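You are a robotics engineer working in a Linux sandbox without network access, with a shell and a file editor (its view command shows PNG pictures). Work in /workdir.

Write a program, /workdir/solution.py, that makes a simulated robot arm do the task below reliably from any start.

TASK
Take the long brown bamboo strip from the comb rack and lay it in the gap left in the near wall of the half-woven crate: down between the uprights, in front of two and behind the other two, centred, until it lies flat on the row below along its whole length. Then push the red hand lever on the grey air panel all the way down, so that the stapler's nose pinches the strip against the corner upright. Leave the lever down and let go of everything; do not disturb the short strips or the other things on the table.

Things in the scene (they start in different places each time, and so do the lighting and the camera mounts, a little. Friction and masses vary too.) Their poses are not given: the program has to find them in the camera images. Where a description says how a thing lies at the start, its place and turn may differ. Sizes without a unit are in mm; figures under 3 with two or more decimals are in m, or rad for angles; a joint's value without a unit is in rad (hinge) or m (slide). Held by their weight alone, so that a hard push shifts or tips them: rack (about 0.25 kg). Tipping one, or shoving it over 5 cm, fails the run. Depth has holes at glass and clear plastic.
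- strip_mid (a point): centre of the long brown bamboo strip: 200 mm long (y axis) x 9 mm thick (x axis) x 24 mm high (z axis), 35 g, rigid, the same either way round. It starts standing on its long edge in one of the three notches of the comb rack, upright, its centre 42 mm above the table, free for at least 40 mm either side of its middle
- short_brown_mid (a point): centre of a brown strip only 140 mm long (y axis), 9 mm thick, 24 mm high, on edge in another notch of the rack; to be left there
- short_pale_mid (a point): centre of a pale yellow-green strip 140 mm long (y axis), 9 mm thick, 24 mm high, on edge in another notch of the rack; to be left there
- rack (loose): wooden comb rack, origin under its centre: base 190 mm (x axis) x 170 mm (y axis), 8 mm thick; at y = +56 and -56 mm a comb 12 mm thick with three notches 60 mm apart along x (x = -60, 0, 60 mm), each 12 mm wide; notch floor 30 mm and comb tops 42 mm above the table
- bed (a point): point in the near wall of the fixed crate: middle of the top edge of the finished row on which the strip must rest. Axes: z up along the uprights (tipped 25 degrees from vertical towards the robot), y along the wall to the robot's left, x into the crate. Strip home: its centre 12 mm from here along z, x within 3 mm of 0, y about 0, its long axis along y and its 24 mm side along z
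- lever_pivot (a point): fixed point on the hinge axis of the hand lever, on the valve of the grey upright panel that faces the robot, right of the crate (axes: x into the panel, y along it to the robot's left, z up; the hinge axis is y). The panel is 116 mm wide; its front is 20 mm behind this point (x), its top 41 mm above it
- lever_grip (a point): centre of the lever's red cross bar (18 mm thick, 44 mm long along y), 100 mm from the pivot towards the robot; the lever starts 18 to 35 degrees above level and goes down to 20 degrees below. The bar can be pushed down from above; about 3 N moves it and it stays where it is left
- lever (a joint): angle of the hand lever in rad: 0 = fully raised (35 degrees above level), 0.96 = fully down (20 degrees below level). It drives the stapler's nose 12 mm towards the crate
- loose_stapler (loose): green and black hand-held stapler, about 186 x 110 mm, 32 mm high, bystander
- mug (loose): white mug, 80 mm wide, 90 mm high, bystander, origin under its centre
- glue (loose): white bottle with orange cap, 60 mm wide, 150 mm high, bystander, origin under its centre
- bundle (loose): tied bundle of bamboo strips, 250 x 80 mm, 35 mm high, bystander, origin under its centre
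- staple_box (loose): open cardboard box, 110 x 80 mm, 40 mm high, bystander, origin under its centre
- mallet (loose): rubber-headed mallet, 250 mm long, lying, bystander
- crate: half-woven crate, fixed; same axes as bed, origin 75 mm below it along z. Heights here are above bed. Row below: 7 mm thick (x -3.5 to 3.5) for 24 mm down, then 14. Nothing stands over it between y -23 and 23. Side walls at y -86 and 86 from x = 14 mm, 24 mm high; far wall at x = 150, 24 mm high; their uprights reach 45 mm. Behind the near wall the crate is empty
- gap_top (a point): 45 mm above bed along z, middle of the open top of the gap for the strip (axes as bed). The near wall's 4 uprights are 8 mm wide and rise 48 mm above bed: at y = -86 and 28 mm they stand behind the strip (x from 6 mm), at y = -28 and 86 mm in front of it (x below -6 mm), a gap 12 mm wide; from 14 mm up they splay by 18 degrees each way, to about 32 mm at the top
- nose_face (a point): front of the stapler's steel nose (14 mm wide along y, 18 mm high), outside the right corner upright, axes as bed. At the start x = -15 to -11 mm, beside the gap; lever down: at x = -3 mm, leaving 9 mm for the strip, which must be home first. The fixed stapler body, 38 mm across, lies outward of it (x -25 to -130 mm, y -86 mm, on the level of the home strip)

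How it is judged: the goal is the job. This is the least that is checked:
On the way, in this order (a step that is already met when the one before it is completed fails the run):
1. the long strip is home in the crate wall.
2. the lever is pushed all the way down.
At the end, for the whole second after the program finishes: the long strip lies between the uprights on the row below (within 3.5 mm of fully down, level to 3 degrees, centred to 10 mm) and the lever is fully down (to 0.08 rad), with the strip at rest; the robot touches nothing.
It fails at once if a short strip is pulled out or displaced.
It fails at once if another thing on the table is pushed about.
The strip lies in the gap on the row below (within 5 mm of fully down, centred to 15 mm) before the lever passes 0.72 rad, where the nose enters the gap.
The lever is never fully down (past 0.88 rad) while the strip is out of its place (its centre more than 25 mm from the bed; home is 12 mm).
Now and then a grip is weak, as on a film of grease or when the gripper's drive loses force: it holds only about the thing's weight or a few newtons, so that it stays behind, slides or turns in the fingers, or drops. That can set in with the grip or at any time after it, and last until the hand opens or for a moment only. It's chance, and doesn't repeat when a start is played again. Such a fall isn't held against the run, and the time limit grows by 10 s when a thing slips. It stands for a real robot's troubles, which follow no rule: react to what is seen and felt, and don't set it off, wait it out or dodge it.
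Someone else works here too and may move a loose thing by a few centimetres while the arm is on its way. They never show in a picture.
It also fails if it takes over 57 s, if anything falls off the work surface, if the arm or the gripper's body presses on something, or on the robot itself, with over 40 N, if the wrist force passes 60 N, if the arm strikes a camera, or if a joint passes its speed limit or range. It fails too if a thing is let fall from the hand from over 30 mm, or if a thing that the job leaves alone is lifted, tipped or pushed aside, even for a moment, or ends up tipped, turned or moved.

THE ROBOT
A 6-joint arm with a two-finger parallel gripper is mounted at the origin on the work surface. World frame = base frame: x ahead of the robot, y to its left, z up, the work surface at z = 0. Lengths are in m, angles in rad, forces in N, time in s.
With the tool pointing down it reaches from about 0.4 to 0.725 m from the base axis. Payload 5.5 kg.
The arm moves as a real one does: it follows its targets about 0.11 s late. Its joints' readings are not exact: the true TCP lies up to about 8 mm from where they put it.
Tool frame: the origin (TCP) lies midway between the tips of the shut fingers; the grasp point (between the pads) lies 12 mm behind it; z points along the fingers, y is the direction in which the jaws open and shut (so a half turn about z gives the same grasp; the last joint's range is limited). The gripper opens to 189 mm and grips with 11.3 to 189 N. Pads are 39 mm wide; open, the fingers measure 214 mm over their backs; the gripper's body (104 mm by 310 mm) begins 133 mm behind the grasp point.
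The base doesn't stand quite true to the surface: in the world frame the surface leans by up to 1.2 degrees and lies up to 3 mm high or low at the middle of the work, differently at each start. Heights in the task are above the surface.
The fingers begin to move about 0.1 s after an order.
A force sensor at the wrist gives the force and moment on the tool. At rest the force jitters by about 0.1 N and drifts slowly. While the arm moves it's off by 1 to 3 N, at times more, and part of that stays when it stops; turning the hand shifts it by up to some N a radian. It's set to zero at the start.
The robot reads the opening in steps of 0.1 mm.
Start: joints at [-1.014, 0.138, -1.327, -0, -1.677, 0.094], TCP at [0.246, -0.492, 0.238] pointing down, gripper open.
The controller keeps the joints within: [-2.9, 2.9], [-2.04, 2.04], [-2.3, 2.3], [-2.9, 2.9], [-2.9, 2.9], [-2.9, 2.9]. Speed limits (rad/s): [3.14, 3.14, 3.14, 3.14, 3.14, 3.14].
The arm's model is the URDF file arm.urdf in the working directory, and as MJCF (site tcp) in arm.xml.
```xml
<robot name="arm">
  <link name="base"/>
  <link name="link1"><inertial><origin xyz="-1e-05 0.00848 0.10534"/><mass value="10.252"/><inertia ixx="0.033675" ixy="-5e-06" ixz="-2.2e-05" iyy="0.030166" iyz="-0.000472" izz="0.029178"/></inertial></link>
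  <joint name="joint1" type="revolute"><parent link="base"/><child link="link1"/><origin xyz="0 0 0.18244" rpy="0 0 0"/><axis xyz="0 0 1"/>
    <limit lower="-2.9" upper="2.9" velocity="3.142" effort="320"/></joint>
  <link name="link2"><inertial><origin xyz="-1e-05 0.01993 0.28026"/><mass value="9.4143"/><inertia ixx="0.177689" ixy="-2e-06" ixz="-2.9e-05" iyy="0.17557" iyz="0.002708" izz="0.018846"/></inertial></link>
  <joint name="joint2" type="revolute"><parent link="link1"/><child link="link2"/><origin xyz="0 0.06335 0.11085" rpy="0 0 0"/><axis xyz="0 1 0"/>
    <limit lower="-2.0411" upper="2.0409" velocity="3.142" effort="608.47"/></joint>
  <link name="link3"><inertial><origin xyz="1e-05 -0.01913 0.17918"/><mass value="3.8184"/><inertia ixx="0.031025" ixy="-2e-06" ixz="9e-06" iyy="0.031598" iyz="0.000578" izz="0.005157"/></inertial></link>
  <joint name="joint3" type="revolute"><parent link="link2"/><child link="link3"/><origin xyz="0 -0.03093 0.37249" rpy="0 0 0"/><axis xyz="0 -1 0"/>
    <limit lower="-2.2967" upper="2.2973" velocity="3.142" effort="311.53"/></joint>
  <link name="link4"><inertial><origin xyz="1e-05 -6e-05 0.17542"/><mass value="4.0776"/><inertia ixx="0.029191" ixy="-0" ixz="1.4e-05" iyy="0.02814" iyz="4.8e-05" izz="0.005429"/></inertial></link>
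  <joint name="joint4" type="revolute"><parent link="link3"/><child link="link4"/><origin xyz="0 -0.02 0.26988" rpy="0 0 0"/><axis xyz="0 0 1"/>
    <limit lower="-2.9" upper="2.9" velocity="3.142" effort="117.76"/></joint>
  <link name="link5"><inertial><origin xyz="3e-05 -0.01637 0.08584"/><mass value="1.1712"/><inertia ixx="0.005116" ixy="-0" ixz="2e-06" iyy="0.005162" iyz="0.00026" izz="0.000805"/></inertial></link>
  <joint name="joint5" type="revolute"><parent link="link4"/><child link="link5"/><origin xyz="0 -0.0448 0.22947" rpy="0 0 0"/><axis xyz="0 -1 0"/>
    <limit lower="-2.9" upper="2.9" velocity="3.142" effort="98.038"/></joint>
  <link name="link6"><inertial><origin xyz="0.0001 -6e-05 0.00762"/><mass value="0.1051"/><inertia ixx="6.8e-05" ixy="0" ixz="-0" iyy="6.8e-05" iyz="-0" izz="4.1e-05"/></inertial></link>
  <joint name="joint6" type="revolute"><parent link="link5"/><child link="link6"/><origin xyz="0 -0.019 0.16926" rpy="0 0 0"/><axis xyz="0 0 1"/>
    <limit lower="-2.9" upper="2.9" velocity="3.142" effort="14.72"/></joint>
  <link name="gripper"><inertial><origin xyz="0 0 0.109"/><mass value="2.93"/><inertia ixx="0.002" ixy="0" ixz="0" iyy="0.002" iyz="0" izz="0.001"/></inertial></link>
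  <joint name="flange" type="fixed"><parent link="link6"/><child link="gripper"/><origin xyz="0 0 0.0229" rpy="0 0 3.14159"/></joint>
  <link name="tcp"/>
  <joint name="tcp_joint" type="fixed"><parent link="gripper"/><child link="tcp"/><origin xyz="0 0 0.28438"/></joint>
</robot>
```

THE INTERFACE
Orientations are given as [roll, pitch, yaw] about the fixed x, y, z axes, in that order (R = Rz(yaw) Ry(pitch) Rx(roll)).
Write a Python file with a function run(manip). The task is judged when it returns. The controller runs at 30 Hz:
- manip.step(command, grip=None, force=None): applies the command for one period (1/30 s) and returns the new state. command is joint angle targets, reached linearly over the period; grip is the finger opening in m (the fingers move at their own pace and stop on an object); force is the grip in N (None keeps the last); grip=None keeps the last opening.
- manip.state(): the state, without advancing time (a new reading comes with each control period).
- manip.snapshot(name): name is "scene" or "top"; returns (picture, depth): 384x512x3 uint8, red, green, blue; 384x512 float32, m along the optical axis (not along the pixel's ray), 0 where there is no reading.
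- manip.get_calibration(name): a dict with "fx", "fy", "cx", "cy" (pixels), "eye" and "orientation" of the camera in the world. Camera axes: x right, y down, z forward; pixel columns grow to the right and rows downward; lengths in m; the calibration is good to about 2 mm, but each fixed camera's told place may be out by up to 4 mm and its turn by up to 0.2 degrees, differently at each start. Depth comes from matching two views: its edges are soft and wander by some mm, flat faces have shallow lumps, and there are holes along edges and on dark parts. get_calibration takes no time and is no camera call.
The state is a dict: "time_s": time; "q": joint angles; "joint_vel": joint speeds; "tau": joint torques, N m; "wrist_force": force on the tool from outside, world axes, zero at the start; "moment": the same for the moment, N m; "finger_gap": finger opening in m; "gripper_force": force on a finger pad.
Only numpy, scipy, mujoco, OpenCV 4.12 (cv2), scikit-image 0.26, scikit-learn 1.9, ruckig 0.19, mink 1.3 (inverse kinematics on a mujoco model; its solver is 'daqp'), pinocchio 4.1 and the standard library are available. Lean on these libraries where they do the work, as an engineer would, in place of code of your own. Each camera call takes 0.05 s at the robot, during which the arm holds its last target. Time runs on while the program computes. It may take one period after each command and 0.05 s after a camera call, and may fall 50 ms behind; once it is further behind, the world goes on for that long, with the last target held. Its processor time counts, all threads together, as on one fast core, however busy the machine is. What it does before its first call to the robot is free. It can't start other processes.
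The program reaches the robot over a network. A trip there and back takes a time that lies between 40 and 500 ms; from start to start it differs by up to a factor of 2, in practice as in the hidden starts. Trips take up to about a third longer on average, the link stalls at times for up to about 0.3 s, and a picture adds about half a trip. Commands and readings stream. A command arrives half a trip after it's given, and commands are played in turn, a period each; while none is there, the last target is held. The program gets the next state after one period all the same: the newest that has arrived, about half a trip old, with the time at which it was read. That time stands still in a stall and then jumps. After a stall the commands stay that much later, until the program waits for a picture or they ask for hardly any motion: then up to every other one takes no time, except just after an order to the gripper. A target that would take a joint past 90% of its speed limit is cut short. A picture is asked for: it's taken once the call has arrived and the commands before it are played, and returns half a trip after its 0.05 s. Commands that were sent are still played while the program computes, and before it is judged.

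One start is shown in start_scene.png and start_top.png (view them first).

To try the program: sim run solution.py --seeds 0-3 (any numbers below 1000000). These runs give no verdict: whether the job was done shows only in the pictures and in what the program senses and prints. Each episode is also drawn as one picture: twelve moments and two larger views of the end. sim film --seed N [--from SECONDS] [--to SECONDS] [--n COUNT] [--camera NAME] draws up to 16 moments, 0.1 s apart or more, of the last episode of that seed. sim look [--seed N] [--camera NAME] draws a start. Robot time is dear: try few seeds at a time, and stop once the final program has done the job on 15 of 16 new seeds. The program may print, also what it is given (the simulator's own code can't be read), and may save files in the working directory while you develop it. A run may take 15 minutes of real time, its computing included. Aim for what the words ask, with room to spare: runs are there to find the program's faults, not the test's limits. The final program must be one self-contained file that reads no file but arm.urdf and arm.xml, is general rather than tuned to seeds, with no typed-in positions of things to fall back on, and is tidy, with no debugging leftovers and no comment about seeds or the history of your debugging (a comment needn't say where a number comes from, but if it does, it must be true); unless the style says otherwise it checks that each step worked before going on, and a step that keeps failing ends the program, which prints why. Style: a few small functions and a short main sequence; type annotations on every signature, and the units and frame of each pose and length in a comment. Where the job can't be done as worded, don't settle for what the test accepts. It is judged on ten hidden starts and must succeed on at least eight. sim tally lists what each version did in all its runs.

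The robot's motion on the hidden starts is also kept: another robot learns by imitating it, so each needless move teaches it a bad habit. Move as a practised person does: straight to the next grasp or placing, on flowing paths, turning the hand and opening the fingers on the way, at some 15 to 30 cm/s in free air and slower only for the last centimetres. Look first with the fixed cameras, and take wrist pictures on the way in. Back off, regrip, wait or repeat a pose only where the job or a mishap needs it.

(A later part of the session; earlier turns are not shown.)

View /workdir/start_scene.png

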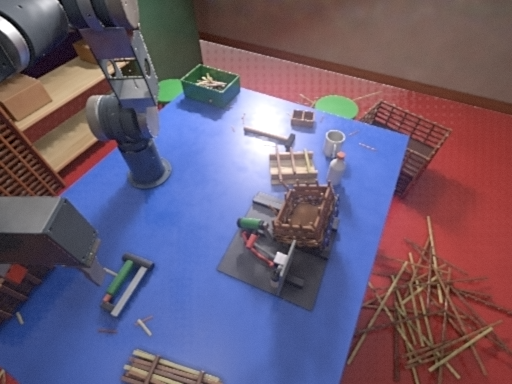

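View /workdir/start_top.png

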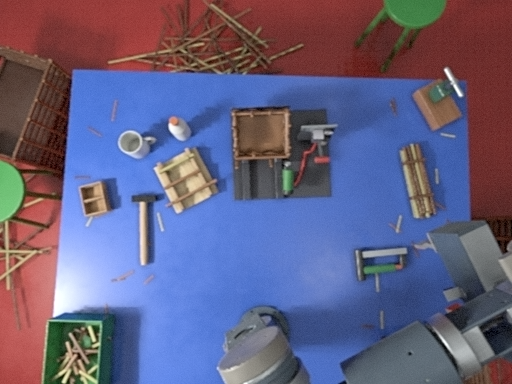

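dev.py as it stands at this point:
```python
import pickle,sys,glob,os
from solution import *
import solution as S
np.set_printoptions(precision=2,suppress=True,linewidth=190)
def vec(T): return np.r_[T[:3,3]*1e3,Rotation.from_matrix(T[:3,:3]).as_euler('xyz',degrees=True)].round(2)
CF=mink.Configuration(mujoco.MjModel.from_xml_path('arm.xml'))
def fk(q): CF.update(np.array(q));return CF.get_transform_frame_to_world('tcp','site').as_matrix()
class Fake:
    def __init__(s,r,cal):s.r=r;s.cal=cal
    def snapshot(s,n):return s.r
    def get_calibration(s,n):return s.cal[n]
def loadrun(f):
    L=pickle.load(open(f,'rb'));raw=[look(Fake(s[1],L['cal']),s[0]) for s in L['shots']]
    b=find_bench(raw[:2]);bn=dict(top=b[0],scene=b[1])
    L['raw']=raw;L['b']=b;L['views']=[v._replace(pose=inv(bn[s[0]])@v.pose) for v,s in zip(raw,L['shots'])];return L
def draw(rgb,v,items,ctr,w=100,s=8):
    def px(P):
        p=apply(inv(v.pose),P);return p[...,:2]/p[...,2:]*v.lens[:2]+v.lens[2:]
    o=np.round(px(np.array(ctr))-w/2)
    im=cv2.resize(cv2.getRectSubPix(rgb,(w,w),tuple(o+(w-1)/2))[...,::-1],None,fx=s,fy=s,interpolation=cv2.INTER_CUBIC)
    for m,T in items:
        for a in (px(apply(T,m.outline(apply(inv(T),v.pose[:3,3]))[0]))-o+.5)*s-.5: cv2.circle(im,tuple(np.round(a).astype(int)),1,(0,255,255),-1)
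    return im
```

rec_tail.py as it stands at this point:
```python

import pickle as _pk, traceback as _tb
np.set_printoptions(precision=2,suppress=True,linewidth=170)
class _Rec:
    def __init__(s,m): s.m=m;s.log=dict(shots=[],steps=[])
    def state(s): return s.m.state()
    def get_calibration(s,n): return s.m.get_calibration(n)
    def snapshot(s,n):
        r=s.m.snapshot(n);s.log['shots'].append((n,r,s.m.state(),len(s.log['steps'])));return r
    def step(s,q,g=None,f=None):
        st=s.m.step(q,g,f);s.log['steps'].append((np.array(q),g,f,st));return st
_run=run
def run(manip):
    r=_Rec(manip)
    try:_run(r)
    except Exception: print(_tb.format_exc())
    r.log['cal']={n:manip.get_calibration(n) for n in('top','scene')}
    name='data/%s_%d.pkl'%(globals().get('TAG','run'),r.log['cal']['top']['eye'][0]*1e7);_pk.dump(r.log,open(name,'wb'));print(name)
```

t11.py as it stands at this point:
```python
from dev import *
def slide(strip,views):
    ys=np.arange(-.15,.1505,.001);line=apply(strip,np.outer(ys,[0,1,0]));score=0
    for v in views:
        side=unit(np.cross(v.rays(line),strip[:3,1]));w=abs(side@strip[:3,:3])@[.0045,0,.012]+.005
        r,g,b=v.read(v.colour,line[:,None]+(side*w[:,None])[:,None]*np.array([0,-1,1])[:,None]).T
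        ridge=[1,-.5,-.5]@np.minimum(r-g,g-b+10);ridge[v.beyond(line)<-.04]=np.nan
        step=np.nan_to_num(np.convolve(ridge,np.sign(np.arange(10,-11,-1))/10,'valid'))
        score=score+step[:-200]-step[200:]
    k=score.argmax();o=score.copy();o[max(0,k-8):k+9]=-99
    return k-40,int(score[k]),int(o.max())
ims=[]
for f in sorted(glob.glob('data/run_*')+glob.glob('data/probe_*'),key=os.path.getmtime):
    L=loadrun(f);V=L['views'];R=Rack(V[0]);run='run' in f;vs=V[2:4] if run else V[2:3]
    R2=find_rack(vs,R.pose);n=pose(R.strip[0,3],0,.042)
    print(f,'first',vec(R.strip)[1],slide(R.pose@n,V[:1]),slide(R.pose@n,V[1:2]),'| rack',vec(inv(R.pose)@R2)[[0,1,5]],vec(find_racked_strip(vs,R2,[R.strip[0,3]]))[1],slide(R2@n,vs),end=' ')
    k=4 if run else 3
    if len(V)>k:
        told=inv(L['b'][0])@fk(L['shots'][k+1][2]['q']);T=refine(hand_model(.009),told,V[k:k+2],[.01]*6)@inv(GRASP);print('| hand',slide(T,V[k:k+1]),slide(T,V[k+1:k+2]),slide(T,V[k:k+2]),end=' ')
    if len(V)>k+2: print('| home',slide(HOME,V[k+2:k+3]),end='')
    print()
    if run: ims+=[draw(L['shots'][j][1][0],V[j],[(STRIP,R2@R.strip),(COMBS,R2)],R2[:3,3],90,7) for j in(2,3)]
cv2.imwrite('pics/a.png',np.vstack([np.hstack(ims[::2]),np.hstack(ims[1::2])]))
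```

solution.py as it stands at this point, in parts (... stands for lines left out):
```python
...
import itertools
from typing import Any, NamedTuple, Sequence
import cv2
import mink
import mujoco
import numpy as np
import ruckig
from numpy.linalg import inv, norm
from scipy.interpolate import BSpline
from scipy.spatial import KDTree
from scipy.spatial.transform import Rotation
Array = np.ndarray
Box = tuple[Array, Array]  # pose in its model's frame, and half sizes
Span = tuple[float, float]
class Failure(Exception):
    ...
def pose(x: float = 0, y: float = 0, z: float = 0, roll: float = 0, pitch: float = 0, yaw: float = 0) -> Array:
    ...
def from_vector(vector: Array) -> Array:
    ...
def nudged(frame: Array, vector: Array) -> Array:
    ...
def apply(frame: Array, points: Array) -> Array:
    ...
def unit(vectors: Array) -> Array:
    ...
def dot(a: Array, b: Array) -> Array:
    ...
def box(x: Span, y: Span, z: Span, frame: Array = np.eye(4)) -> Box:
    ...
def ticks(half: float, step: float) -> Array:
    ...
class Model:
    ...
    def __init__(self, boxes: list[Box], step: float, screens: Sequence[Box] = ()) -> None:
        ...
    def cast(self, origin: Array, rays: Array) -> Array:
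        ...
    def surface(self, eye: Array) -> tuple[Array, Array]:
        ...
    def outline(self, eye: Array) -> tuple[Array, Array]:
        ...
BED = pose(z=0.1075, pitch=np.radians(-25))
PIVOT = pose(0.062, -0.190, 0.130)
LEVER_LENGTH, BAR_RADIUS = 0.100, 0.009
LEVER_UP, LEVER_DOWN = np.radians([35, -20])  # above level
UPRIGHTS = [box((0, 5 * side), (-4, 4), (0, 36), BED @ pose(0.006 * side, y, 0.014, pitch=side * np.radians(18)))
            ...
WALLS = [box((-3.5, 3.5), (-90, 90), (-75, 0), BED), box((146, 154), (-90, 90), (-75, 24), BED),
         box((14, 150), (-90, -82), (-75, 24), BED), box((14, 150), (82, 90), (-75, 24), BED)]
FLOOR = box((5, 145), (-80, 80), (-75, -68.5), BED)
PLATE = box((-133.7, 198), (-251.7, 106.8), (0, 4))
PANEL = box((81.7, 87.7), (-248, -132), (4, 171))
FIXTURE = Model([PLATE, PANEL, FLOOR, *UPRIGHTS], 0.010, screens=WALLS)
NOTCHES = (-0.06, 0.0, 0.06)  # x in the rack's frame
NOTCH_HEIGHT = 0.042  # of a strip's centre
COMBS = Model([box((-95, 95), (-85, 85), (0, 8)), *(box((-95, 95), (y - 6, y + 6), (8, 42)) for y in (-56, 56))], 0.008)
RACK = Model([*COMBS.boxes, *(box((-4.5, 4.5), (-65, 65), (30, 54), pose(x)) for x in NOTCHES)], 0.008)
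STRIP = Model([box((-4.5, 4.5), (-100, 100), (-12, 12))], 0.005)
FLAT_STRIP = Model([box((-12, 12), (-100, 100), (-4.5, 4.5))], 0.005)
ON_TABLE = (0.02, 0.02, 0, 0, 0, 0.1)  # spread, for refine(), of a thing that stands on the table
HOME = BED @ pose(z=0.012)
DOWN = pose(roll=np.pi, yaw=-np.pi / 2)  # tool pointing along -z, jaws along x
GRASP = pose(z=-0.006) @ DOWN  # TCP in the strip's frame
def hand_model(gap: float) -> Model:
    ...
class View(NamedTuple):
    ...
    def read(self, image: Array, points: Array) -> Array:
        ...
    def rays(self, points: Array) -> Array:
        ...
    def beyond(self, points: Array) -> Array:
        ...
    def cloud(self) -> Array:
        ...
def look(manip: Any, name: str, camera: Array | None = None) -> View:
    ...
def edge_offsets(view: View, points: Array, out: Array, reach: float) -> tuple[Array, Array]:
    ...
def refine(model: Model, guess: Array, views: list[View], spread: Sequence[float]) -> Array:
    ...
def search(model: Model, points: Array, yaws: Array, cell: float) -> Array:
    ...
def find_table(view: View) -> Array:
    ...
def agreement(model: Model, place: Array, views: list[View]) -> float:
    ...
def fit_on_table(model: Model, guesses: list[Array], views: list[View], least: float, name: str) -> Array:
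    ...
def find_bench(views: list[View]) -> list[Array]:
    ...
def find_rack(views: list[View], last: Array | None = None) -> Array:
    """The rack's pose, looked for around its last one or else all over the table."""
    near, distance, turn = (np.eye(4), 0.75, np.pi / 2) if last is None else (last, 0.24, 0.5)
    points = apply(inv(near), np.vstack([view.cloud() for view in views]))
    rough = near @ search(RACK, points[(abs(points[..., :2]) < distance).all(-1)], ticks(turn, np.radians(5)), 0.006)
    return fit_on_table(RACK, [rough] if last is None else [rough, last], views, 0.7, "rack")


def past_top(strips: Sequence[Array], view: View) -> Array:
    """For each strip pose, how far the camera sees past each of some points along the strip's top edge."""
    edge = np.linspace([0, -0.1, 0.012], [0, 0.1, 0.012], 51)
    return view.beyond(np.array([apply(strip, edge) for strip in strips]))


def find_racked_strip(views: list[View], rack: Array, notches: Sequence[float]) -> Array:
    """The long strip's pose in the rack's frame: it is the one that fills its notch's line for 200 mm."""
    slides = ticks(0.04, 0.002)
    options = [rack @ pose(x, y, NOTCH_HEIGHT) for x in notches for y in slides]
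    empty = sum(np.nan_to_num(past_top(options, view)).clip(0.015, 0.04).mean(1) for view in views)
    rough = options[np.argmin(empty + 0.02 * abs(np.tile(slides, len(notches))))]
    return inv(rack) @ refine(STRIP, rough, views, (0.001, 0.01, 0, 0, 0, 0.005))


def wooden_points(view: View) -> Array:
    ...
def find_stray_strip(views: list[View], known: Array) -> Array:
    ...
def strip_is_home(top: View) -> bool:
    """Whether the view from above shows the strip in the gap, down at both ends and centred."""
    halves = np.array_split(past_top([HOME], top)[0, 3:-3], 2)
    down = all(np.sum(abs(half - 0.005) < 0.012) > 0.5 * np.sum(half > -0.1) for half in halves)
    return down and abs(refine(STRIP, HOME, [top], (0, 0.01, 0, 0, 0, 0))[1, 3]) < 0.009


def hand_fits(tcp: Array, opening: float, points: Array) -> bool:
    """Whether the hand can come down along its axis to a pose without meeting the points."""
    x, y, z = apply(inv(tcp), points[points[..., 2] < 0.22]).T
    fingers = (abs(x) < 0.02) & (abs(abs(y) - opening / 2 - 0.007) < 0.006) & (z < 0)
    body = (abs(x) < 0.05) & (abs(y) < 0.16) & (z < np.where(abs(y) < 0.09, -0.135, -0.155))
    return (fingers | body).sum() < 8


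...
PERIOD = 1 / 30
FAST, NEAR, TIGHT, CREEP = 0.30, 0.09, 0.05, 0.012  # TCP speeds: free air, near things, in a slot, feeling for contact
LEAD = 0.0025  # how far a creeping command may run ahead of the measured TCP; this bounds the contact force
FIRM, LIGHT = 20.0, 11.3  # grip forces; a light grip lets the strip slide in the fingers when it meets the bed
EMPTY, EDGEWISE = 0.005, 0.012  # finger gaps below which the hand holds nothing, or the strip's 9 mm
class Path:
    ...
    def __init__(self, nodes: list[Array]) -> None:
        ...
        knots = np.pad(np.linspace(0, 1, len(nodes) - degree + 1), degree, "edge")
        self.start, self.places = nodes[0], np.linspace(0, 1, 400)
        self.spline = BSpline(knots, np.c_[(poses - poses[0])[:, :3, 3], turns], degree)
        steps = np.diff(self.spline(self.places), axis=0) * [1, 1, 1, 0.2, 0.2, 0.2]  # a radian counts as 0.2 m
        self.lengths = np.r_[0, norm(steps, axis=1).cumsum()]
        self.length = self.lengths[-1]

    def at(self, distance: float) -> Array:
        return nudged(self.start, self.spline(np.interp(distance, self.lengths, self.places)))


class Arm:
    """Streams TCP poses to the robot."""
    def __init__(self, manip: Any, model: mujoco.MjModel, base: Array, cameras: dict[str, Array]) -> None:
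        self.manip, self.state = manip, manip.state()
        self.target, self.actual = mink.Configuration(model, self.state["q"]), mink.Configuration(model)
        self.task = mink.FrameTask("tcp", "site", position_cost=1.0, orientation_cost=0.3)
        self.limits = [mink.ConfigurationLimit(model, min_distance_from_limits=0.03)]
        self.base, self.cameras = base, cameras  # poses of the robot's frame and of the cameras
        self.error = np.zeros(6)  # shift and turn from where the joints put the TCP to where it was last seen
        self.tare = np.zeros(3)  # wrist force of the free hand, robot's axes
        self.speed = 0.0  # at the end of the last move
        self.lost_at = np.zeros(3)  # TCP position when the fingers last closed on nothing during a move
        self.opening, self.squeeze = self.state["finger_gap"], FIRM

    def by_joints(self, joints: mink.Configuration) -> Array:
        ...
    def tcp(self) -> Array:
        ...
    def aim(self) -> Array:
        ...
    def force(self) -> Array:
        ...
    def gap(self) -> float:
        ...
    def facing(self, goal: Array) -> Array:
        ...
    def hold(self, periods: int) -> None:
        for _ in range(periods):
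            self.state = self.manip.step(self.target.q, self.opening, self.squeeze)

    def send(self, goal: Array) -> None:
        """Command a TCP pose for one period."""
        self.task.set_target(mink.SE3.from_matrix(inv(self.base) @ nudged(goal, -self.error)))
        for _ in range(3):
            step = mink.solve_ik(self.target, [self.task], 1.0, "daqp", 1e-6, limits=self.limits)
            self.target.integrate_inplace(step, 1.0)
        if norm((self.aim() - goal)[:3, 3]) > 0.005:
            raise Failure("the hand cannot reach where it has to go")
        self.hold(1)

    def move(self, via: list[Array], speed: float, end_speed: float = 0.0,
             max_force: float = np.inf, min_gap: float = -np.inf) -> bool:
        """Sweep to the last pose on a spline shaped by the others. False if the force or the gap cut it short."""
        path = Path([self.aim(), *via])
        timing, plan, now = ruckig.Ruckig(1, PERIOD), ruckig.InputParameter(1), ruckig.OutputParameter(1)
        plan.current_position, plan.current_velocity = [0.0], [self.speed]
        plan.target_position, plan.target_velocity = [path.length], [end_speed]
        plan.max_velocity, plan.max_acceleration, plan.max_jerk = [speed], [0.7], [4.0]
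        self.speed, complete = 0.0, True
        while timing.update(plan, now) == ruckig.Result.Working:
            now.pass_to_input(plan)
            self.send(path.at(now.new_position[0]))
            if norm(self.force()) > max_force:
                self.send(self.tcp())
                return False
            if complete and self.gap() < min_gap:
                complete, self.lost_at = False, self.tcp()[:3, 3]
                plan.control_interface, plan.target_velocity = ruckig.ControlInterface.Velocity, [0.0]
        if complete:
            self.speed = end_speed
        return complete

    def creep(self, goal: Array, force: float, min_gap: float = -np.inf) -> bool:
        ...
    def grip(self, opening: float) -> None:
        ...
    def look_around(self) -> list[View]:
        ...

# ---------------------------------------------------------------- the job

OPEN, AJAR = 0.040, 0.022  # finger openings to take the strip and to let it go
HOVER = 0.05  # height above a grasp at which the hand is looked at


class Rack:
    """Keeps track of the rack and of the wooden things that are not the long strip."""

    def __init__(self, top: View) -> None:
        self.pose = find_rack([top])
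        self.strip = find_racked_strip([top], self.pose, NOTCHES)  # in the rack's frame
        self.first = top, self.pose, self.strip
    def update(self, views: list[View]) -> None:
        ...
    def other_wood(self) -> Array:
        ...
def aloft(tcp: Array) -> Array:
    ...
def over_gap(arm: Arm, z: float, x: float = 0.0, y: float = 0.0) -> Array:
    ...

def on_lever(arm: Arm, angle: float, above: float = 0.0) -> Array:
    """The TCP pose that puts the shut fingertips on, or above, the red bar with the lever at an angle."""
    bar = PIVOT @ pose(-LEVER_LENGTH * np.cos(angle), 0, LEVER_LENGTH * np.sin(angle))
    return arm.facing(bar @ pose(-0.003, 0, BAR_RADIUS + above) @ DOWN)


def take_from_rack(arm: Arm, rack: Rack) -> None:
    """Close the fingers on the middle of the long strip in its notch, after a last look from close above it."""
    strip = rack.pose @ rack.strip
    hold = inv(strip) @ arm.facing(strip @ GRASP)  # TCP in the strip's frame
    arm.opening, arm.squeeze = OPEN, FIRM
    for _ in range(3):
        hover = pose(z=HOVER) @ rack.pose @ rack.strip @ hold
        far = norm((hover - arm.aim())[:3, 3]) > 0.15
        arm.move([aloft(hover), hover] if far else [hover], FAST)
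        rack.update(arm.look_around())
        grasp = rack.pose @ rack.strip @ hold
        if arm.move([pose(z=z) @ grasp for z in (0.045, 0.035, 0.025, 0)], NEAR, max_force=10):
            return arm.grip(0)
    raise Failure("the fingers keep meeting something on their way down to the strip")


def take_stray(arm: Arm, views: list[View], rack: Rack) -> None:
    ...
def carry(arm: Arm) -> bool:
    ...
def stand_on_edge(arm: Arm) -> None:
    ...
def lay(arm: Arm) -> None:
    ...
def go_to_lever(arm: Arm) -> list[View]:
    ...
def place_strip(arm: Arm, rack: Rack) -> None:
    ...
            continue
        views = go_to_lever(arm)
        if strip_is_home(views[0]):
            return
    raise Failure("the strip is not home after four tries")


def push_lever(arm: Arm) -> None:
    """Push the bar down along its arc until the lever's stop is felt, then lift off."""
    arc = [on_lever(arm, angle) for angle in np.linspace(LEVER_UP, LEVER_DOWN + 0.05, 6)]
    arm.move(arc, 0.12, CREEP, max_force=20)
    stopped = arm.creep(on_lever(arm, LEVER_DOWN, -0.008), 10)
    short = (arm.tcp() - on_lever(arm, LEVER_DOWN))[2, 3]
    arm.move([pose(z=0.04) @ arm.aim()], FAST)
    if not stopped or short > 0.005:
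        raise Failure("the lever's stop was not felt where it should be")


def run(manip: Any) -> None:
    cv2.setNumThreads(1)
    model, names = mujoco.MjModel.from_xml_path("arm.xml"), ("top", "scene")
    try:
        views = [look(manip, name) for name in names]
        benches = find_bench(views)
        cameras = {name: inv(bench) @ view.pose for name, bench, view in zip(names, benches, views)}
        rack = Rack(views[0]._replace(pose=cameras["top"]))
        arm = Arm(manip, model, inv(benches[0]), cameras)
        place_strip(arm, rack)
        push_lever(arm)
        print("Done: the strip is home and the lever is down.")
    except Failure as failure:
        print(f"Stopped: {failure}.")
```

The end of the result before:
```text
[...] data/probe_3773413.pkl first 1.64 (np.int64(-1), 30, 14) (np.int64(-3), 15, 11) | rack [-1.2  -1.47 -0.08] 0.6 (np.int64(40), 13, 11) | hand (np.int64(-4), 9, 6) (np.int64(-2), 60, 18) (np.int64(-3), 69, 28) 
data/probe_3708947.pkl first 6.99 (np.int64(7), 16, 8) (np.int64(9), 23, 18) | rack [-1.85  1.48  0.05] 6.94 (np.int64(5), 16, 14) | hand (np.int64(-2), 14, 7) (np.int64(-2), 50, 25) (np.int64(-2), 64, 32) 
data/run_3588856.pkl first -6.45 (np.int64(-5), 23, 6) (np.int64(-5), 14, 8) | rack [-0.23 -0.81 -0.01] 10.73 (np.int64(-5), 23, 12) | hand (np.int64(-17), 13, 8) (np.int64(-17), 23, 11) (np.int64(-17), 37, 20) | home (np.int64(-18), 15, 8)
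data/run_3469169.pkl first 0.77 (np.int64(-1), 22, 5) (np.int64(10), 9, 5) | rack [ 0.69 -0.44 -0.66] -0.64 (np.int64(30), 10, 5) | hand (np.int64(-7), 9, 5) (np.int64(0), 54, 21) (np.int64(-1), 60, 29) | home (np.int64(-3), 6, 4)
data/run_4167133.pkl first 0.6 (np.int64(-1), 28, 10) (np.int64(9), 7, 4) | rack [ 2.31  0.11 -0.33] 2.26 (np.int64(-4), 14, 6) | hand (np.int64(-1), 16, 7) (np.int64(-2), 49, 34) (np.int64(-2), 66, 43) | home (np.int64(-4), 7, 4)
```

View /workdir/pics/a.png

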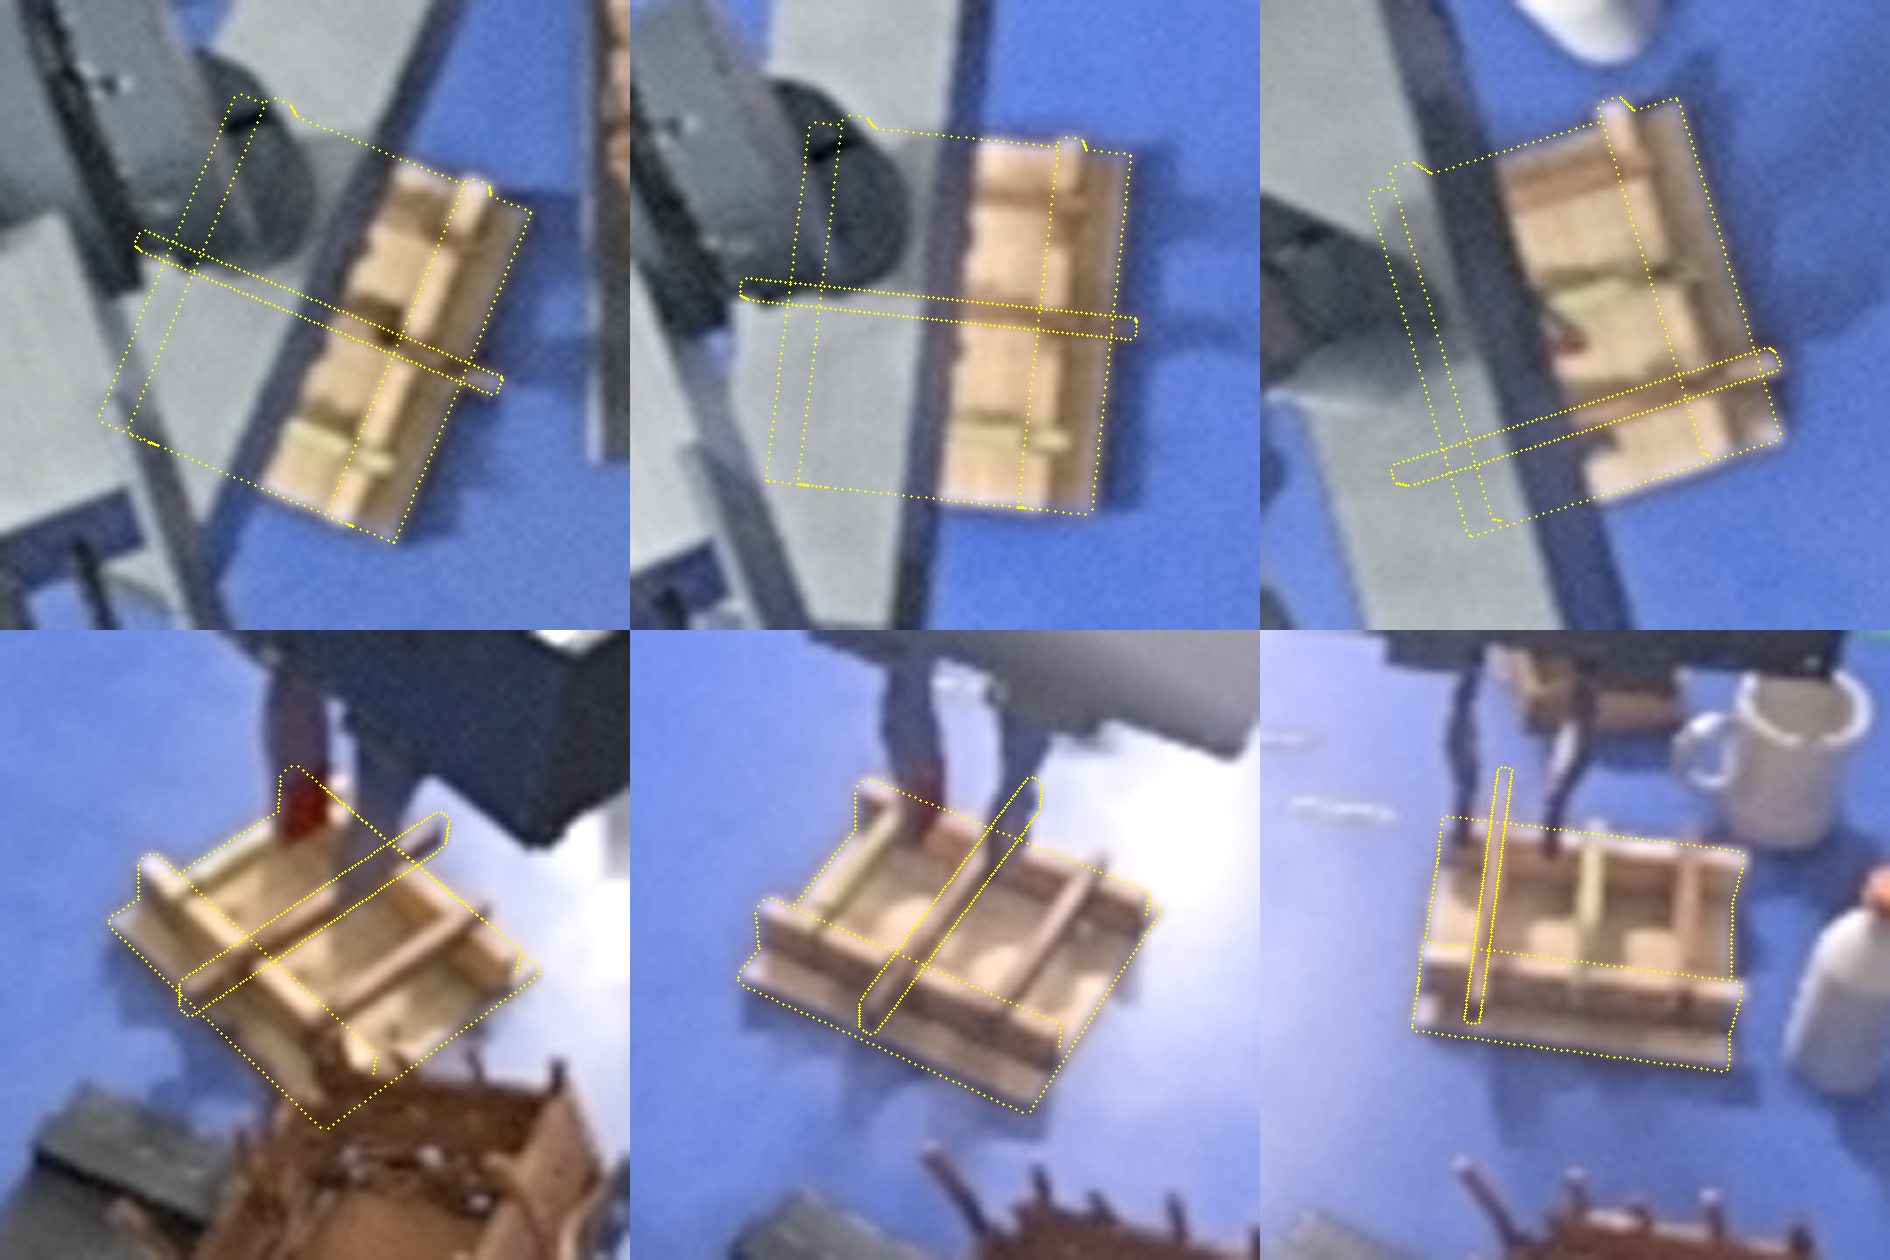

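```bash
cd /workdir; python3 - <<'E'
s=open('solution.py').read()
a=s.index('def find_racked_strip');b=s.index('def hand_fits')
s=s[:a]+'''def find_racked_strip(top: View, rack: Array) -> Array:
    """The long strip's pose in the rack's frame: it is the one that fills its notch's line for 200 mm."""
    options = [rack @ pose(x, 0, NOTCH_HEIGHT) for x in NOTCHES]
    strip = options[np.nanmean(past_top(options, top).clip(0.015, 0.04), 1).argmin()]
    return inv(rack) @ refine(STRIP, strip, [top], (0.001, 0.01, 0, 0, 0, 0.005))


def find_slide(middle: Array, views: list[View], before: list[View]) -> float:
    """How far a strip lies along a frame's y axis, by where its ends show against earlier pictures without it."""
    line, score = apply(middle, np.outer(np.linspace(-0.15, 0.15, 301), [0, 1, 0])), 0
    for view, old in zip(views, before):
        change = norm(view.read(view.colour, line) - old.read(old.colour, line), axis=1)
        change = np.where(view.beyond(line) < -0.04, np.nan, np.tanh(change / 30))
        rise = np.nan_to_num(np.convolve(change, np.sign(np.arange(10, -11, -1)), "valid"))
        score = score + rise[:-200] - rise[200:]
    return (np.argmax(score) - 40) / 1000


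def strip_is_home(top: View, before: View) -> bool:
    """Whether the view from above shows the strip down in the gap and centred."""
    past = past_top([HOME], top)[0]
    down = np.sum(abs(past - 0.008) < 0.012) > 0.6 * np.sum(past > -0.1)  # blurred depth reads a thin edge too far
    return down and abs(find_slide(HOME @ pose(-0.002, 0, 0.011), [top], [before])) < 0.0085


def wooden_points(view: View) -> Array:
    """The brown and tan points that a view shows on and just above the table."""
    points = view.cloud()
    red, green, blue = cv2.split(view.colour)
    return points[(red - blue > 15) & (green - blue > 0.2 * (red - blue)) & (abs(points[..., 2] - 0.11) < 0.12)]


def find_stray_strip(top: View, known: Array, near: Array) -> Array:
    """Find a strip dropped near a point, as wood that is not at the known points.

    Returns the pose of a strip on edge whose top lies where the dropped one's does.
    """
    points = wooden_points(top)
    points = points[norm((points - near)[:, :2], axis=1) < 0.28]
    points = points[KDTree(known).query(points, distance_upper_bound=0.008)[0] > 0.008]
    if len(points) > 40:
        ends = points[np.random.default_rng(0).integers(len(points), size=(2, 400))]
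        along, offsets = unit(ends[1] - ends[0] + 1e-9)[:, None], points - ends.mean(0)[:, None]
        inside = (norm(np.cross(offsets, along), axis=-1) < 0.014) & (abs(dot(offsets, along)) < 0.115)
        points = points[inside[inside.sum(1).argmax()]]
    if len(points) <= 40:
        raise Failure("the dropped strip is not in sight")
    along = np.linalg.svd(points - points.mean(0), full_matrices=False)[2][0]
    across = unit(np.cross(along, [0, 0, 1]))
    rough = pose(*points.mean(0))
    rough[:3, :3] = np.c_[across, along, np.cross(across, along)]
    (_, low, _), (_, _, top_face), (_, high, _) = np.percentile(apply(inv(rough), points), [1, 75, 99], axis=0)
    if high - low < 0.15:
        raise Failure("too little of the dropped strip is in sight")
    rough = rough @ pose(y=(low + high) / 2, z=top_face - 0.0045)
    return refine(FLAT_STRIP, rough, [top], (0.002, 0.01, 0, 0, 0, 0.02)) @ pose(z=-0.0075)


'''+s[b:]
a=s.index('class Rack:');b=s.index('def aloft')
s=s[:a]+'''class Table:
    """The first pictures of the table, and where the rack and the racked strip are."""

    def __init__(self, views: list[View]) -> None:
        self.views = views
        self.rack = self.first_rack = find_rack(views[:1])
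        self.notch = find_racked_strip(views[0], self.rack)  # the long strip in the rack's frame

    def other_wood(self) -> Array:
        """The wooden points of the first picture less the long strip's, the rack's taken to where it is now."""
        points = wooden_points(self.views[0])
        local = apply(inv(self.first_rack), points)
        on_rack = (abs(local) < [0.105, 0.125, 0.07]).all(1)
        on_strip = (abs(apply(inv(self.notch), local)) < [0.012, 0.11, 0.03]).all(1)
        return np.vstack([points[~on_rack], apply(self.rack, np.vstack([local[on_rack & ~on_strip], COMBS.faces[0]]))])


'''+s[b:]
a=s.index('def take_from_rack');b=s.index('def push_lever')
s=s[:a]+'''def take_from_rack(arm: Arm, table: Table) -> None:
    """Close the fingers on the middle of the long strip in its notch, after a last look from close above it."""
    hold = inv(table.rack) @ arm.facing(table.rack @ table.notch @ GRASP)  # TCP in the rack's frame
    arm.opening, arm.squeeze = OPEN, FIRM
    for _ in range(3):
        hover = pose(z=HOVER) @ table.rack @ hold
        arm.move([aloft(hover), hover] if distance(hover, arm.aim()) > 0.15 else [hover], FAST)
        table.rack = find_rack(arm.look_around(), table.rack)
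        if arm.move([pose(z=z) @ table.rack @ hold for z in (0.045, 0.035, 0.025, 0)], NEAR, max_force=10):
            return arm.grip(0)
    raise Failure("the fingers keep meeting something on their way down to the strip")


def take_stray(arm: Arm, table: Table, top: View) -> None:
    """Close the fingers on the middle of a strip that is neither in its notch nor home."""
    table.rack = find_rack([top], table.rack)
    strip = find_stray_strip(top, table.other_wood(), arm.last_held)
    x, y, z = (inv(HOME) @ strip)[:3, 3]
    if abs(x) < 0.02 and abs(y) < 0.04 and abs(z) < 0.04 and abs(strip[1, 1]) > 0.95:
        grasp = over_gap(arm, max(z, 0), x)
    else:
        grasp = arm.facing(strip @ GRASP)
        if not hand_fits(grasp @ pose(z=-0.02), OPEN, top.cloud()):
            raise Failure("the dropped strip lies where the hand cannot get at its middle")
    arm.opening, arm.squeeze = OPEN, FIRM
    hover = grasp @ pose(z=-0.065)
    arm.move([aloft(arm.aim()), aloft(hover), aloft(hover), hover], FAST)
    arm.look_around()
    arm.move([grasp @ pose(z=-z) for z in (0.05, 0.04, 0.022)], NEAR, CREEP, max_force=10)
    if arm.creep(grasp, 6):
        arm.move([arm.aim() @ pose(z=-0.0015)], TIGHT)
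    arm.grip(0)


def carry(arm: Arm) -> bool:
    """Lift the strip out and bring it over the gap. False if it left the fingers."""
    grasp = arm.aim()
    via = [pose(z=0.07) @ grasp, aloft(grasp), over_gap(arm, 0.12), over_gap(arm, 0.07)]
    arm.last_held = grasp[:3, 3]
    return (arm.move([grasp @ pose(z=-0.014)], TIGHT, TIGHT, min_gap=EMPTY)
            and arm.move(via if distance(grasp, HOME) > 0.05 else via[-1:], FAST, min_gap=EMPTY))


def stand_on_edge(arm: Arm) -> None:
    """Roll a strip that is held across its width onto its edge, by running its near side over the front uprights."""
    arm.squeeze = LIGHT
    arm.move([over_gap(arm, 0.058, -0.009), over_gap(arm, 0.05, -0.009)], TIGHT, CREEP)
    arm.creep(over_gap(arm, 0.01, -0.006), 40, min_gap=EDGEWISE)
    if arm.gap() > EDGEWISE:
        raise Failure("the strip does not roll onto its edge")


def centre(arm: Arm, slide: float) -> None:
    """Work a strip that lies on the bed, held `slide` off its middle, to the centre in short strokes."""
    for _ in range(6):
        off = arm.tcp()[1, 3] + slide
        if abs(off) < 0.005:
            return
        stroke = np.clip(off / 2, -PLAY, PLAY)
        for opening, y in ((AJAR, stroke), (0.0, -stroke)):
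            arm.grip(opening)
            slide = off - arm.tcp()[1, 3]
            arm.move([pose(y=y - arm.aim()[1, 3]) @ arm.aim()], TIGHT)
        arm.hold(10)


def lay(arm: Arm, table: Table) -> None:
    """Lower the strip between the uprights until the bed pushes back, let go and draw the fingers out."""
    views = arm.look_around()
    slide = find_slide(nudged(HOME, np.r_[(arm.tcp() @ inv(GRASP) - HOME)[:3, 3], 0, 0, 0]), views, table.views)
    y = np.clip(-slide, -PLAY / 2, PLAY / 2)
    if arm.gap() > EDGEWISE:
        stand_on_edge(arm)
    else:
        arm.move([over_gap(arm, z) for z in (0.064, 0.058, 0.05, 0.03)], TIGHT, TIGHT, max_force=15, min_gap=EMPTY)
    arm.squeeze = LIGHT
    if arm.move([over_gap(arm, z, y=y) for z in (0.012, 0.004)], TIGHT, CREEP, max_force=30, min_gap=EMPTY):
        arm.creep(over_gap(arm, -0.004, y=y), 10, min_gap=EMPTY)
        centre(arm, slide)
    arm.grip(AJAR)
    if (inv(BED) @ arm.aim())[2, 3] < 0.045:
        arm.move([over_gap(arm, 0.05)], NEAR, NEAR)


def look_from(arm: Arm, place: Array) -> View:
    """Rise, shut the fingers, go to a TCP pose near the lever and return the view from above."""
    arm.opening = 0.0
    rise = [arm.aim() @ pose(z=-0.05)] if distance(arm.aim(), HOME) < 0.1 else [aloft(arm.aim())] * 2
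    arm.move([*rise, aloft(place), place] if distance(arm.aim(), place) > 0.15 else [place], FAST)
    return arm.look_around()[0]


def place_strip(arm: Arm, table: Table) -> None:
    """Get the strip home, taking it again after a slip, and end above the lever."""
    top = None  # the latest view from above, once the strip has left its notch
    for _ in range(4):
        if top is None:
            take_from_rack(arm, table)
        else:
            take_stray(arm, table, top)
        ready = on_lever(arm, LEVER_UP, 0.012)
        if carry(arm):
            lay(arm, table)
            if strip_is_home(look_from(arm, ready), table.views[0]):
                return
        elif top is None and arm.last_held[2] < NOTCH_HEIGHT + 0.02:
            print("The strip stayed in its notch; taking it again.")
            continue
        print("The strip may not be home; looking for it.")
        top = look_from(arm, pose(y=-0.1) @ ready)
        if strip_is_home(top, table.views[0]):
            look_from(arm, ready)
            return
    raise Failure("the strip is not home after four tries")


'''+s[b:]
s=s.replace('''        rack = Rack(views[0]._replace(pose=cameras["top"]))
''','''        table = Table([view._replace(pose=cameras[name]) for name, view in zip(names, views)])
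''').replace("place_strip(arm, rack)","place_strip(arm, table)")
s=s.replace("self.lost_at = np.zeros(3)  # TCP position when the fingers last closed on nothing during a move","self.last_held = np.zeros(3)  # TCP position when the closed fingers last had something between them")
s=s.replace('''            if complete and self.gap() < min_gap:
                complete, self.lost_at = False, self.tcp()[:3, 3]
                plan.control_interface, plan.target_velocity = ruckig.ControlInterface.Velocity, [0.0]
''','''            if self.gap() < min_gap:
                plan.control_interface, plan.target_velocity, complete = ruckig.ControlInterface.Velocity, [0.0], False
''')
s=s.replace('''self.opening, self.squeeze)

''','''self.opening, self.squeeze)
            if self.gap() > EMPTY and self.state["gripper_force"] > 0:
                self.last_held = self.tcp()[:3, 3]

''')
s=s.replace('''def unit(''','''def distance(a: Array, b: Array) -> float:
    """The distance between the origins of two poses."""
    return float(norm((a - b)[:3, 3]))


def unit(''').replace("norm((self.aim() - goal)[:3, 3])","distance(self.aim(), goal)")
s=s.replace("near, distance, turn =","near, extent, turn =").replace("< distance).all","< extent).all").replace("def at(self, distance: float)","def at(self, length: float)").replace("np.interp(distance,","np.interp(length,")
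open('solution.py','w').write(s)
r=open('rec_tail.py').read()
r=r.replace("len(s.log['steps'])));return r","len(s.log['steps'])));n=='scene' and len(s.log['shots'])>4 and s.dump();return r\n    def dump(s):\n        s.log['cal']={n:s.m.get_calibration(n) for n in('top','scene')}\n        name='data/%s_%d.pkl'%(globals().get('TAG','run'),s.log['cal']['top']['eye'][0]*1e7)\n        with open(name,'wb') as f:_pk.dump(s.log,f)\n        return name")
r=r[:r.index("    r.log['cal']")]+"    print(r.dump())\n"
open('rec_tail.py','w').write(r)
E
cat > t11.py <<'E'
from dev import *
ims=[]
for f in sorted(sum([glob.glob(a) for a in sys.argv[1:]],[]),key=os.path.getmtime):
    L=loadrun(f);V=L['views'];R=Table(V[:2]);run='probe' not in f
    print(f,'first',vec(R.notch)[:2],end=' ')
    k=4 if run else 3
    if len(V)>k:
        told=inv(L['b'][0])@fk(L['shots'][k+1][2]['q']);T=refine(hand_model(.009),told,V[k:k+2],[.01]*6)@inv(GRASP);print('| hand',find_slide(T,V[k:k+1],V[:1]),find_slide(T,V[k+1:k+2],V[1:2]),find_slide(T,V[k:k+2],V),end=' ')
        ims.append(draw(L['shots'][k+1][1][0],V[k+1],[(STRIP,T@pose(y=find_slide(T,V[k:k+2],V)))],T[:3,3],64,8))
    if len(V)>k+2: print('| home',find_slide(HOME@pose(-.002,0,.011),V[k+2:k+3],V),strip_is_home(V[k+2],V[0]),strip_is_home(V[0],V[0]),end='')
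    print()
ims+=[ims[0]*0]*8
cv2.imwrite('pics/a.png',np.vstack([np.hstack(ims[:4]),np.hstack(ims[4:8])]))
E
python3 t11.py 'data/run_*' 'data/probe_*'
```

View /workdir/pics/a.png

```text
data/probe_3769767.pkl first [60.09  2.08] | hand 0.001 -0.001 0.0 | home -0.002 True False
data/probe_3588856.pkl first [ 0.1  -6.45] 
data/probe_3828193.pkl first [ 0.51 -4.74] | hand -0.016 -0.008 -0.012 
data/probe_3666506.pkl first [-59.79   2.97] | hand 0.0 -0.005 -0.002 
data/probe_3773413.pkl first [-61.47   1.23] | hand -0.014 -0.001 -0.001 
data/probe_3708947.pkl first [-0.07  7.01] | hand -0.012 -0.008 -0.011 
data/run_3588856.pkl first [ 0.1  -6.45] | hand -0.019 -0.021 -0.02 | home -0.016 False False
data/run_3469169.pkl first [0.62 0.78] | hand -0.007 0.0 -0.001 | home -0.001 True False
data/run_4167133.pkl first [-59.78   0.62] | hand -0.002 0.002 0.0 | home -0.001 True False
```

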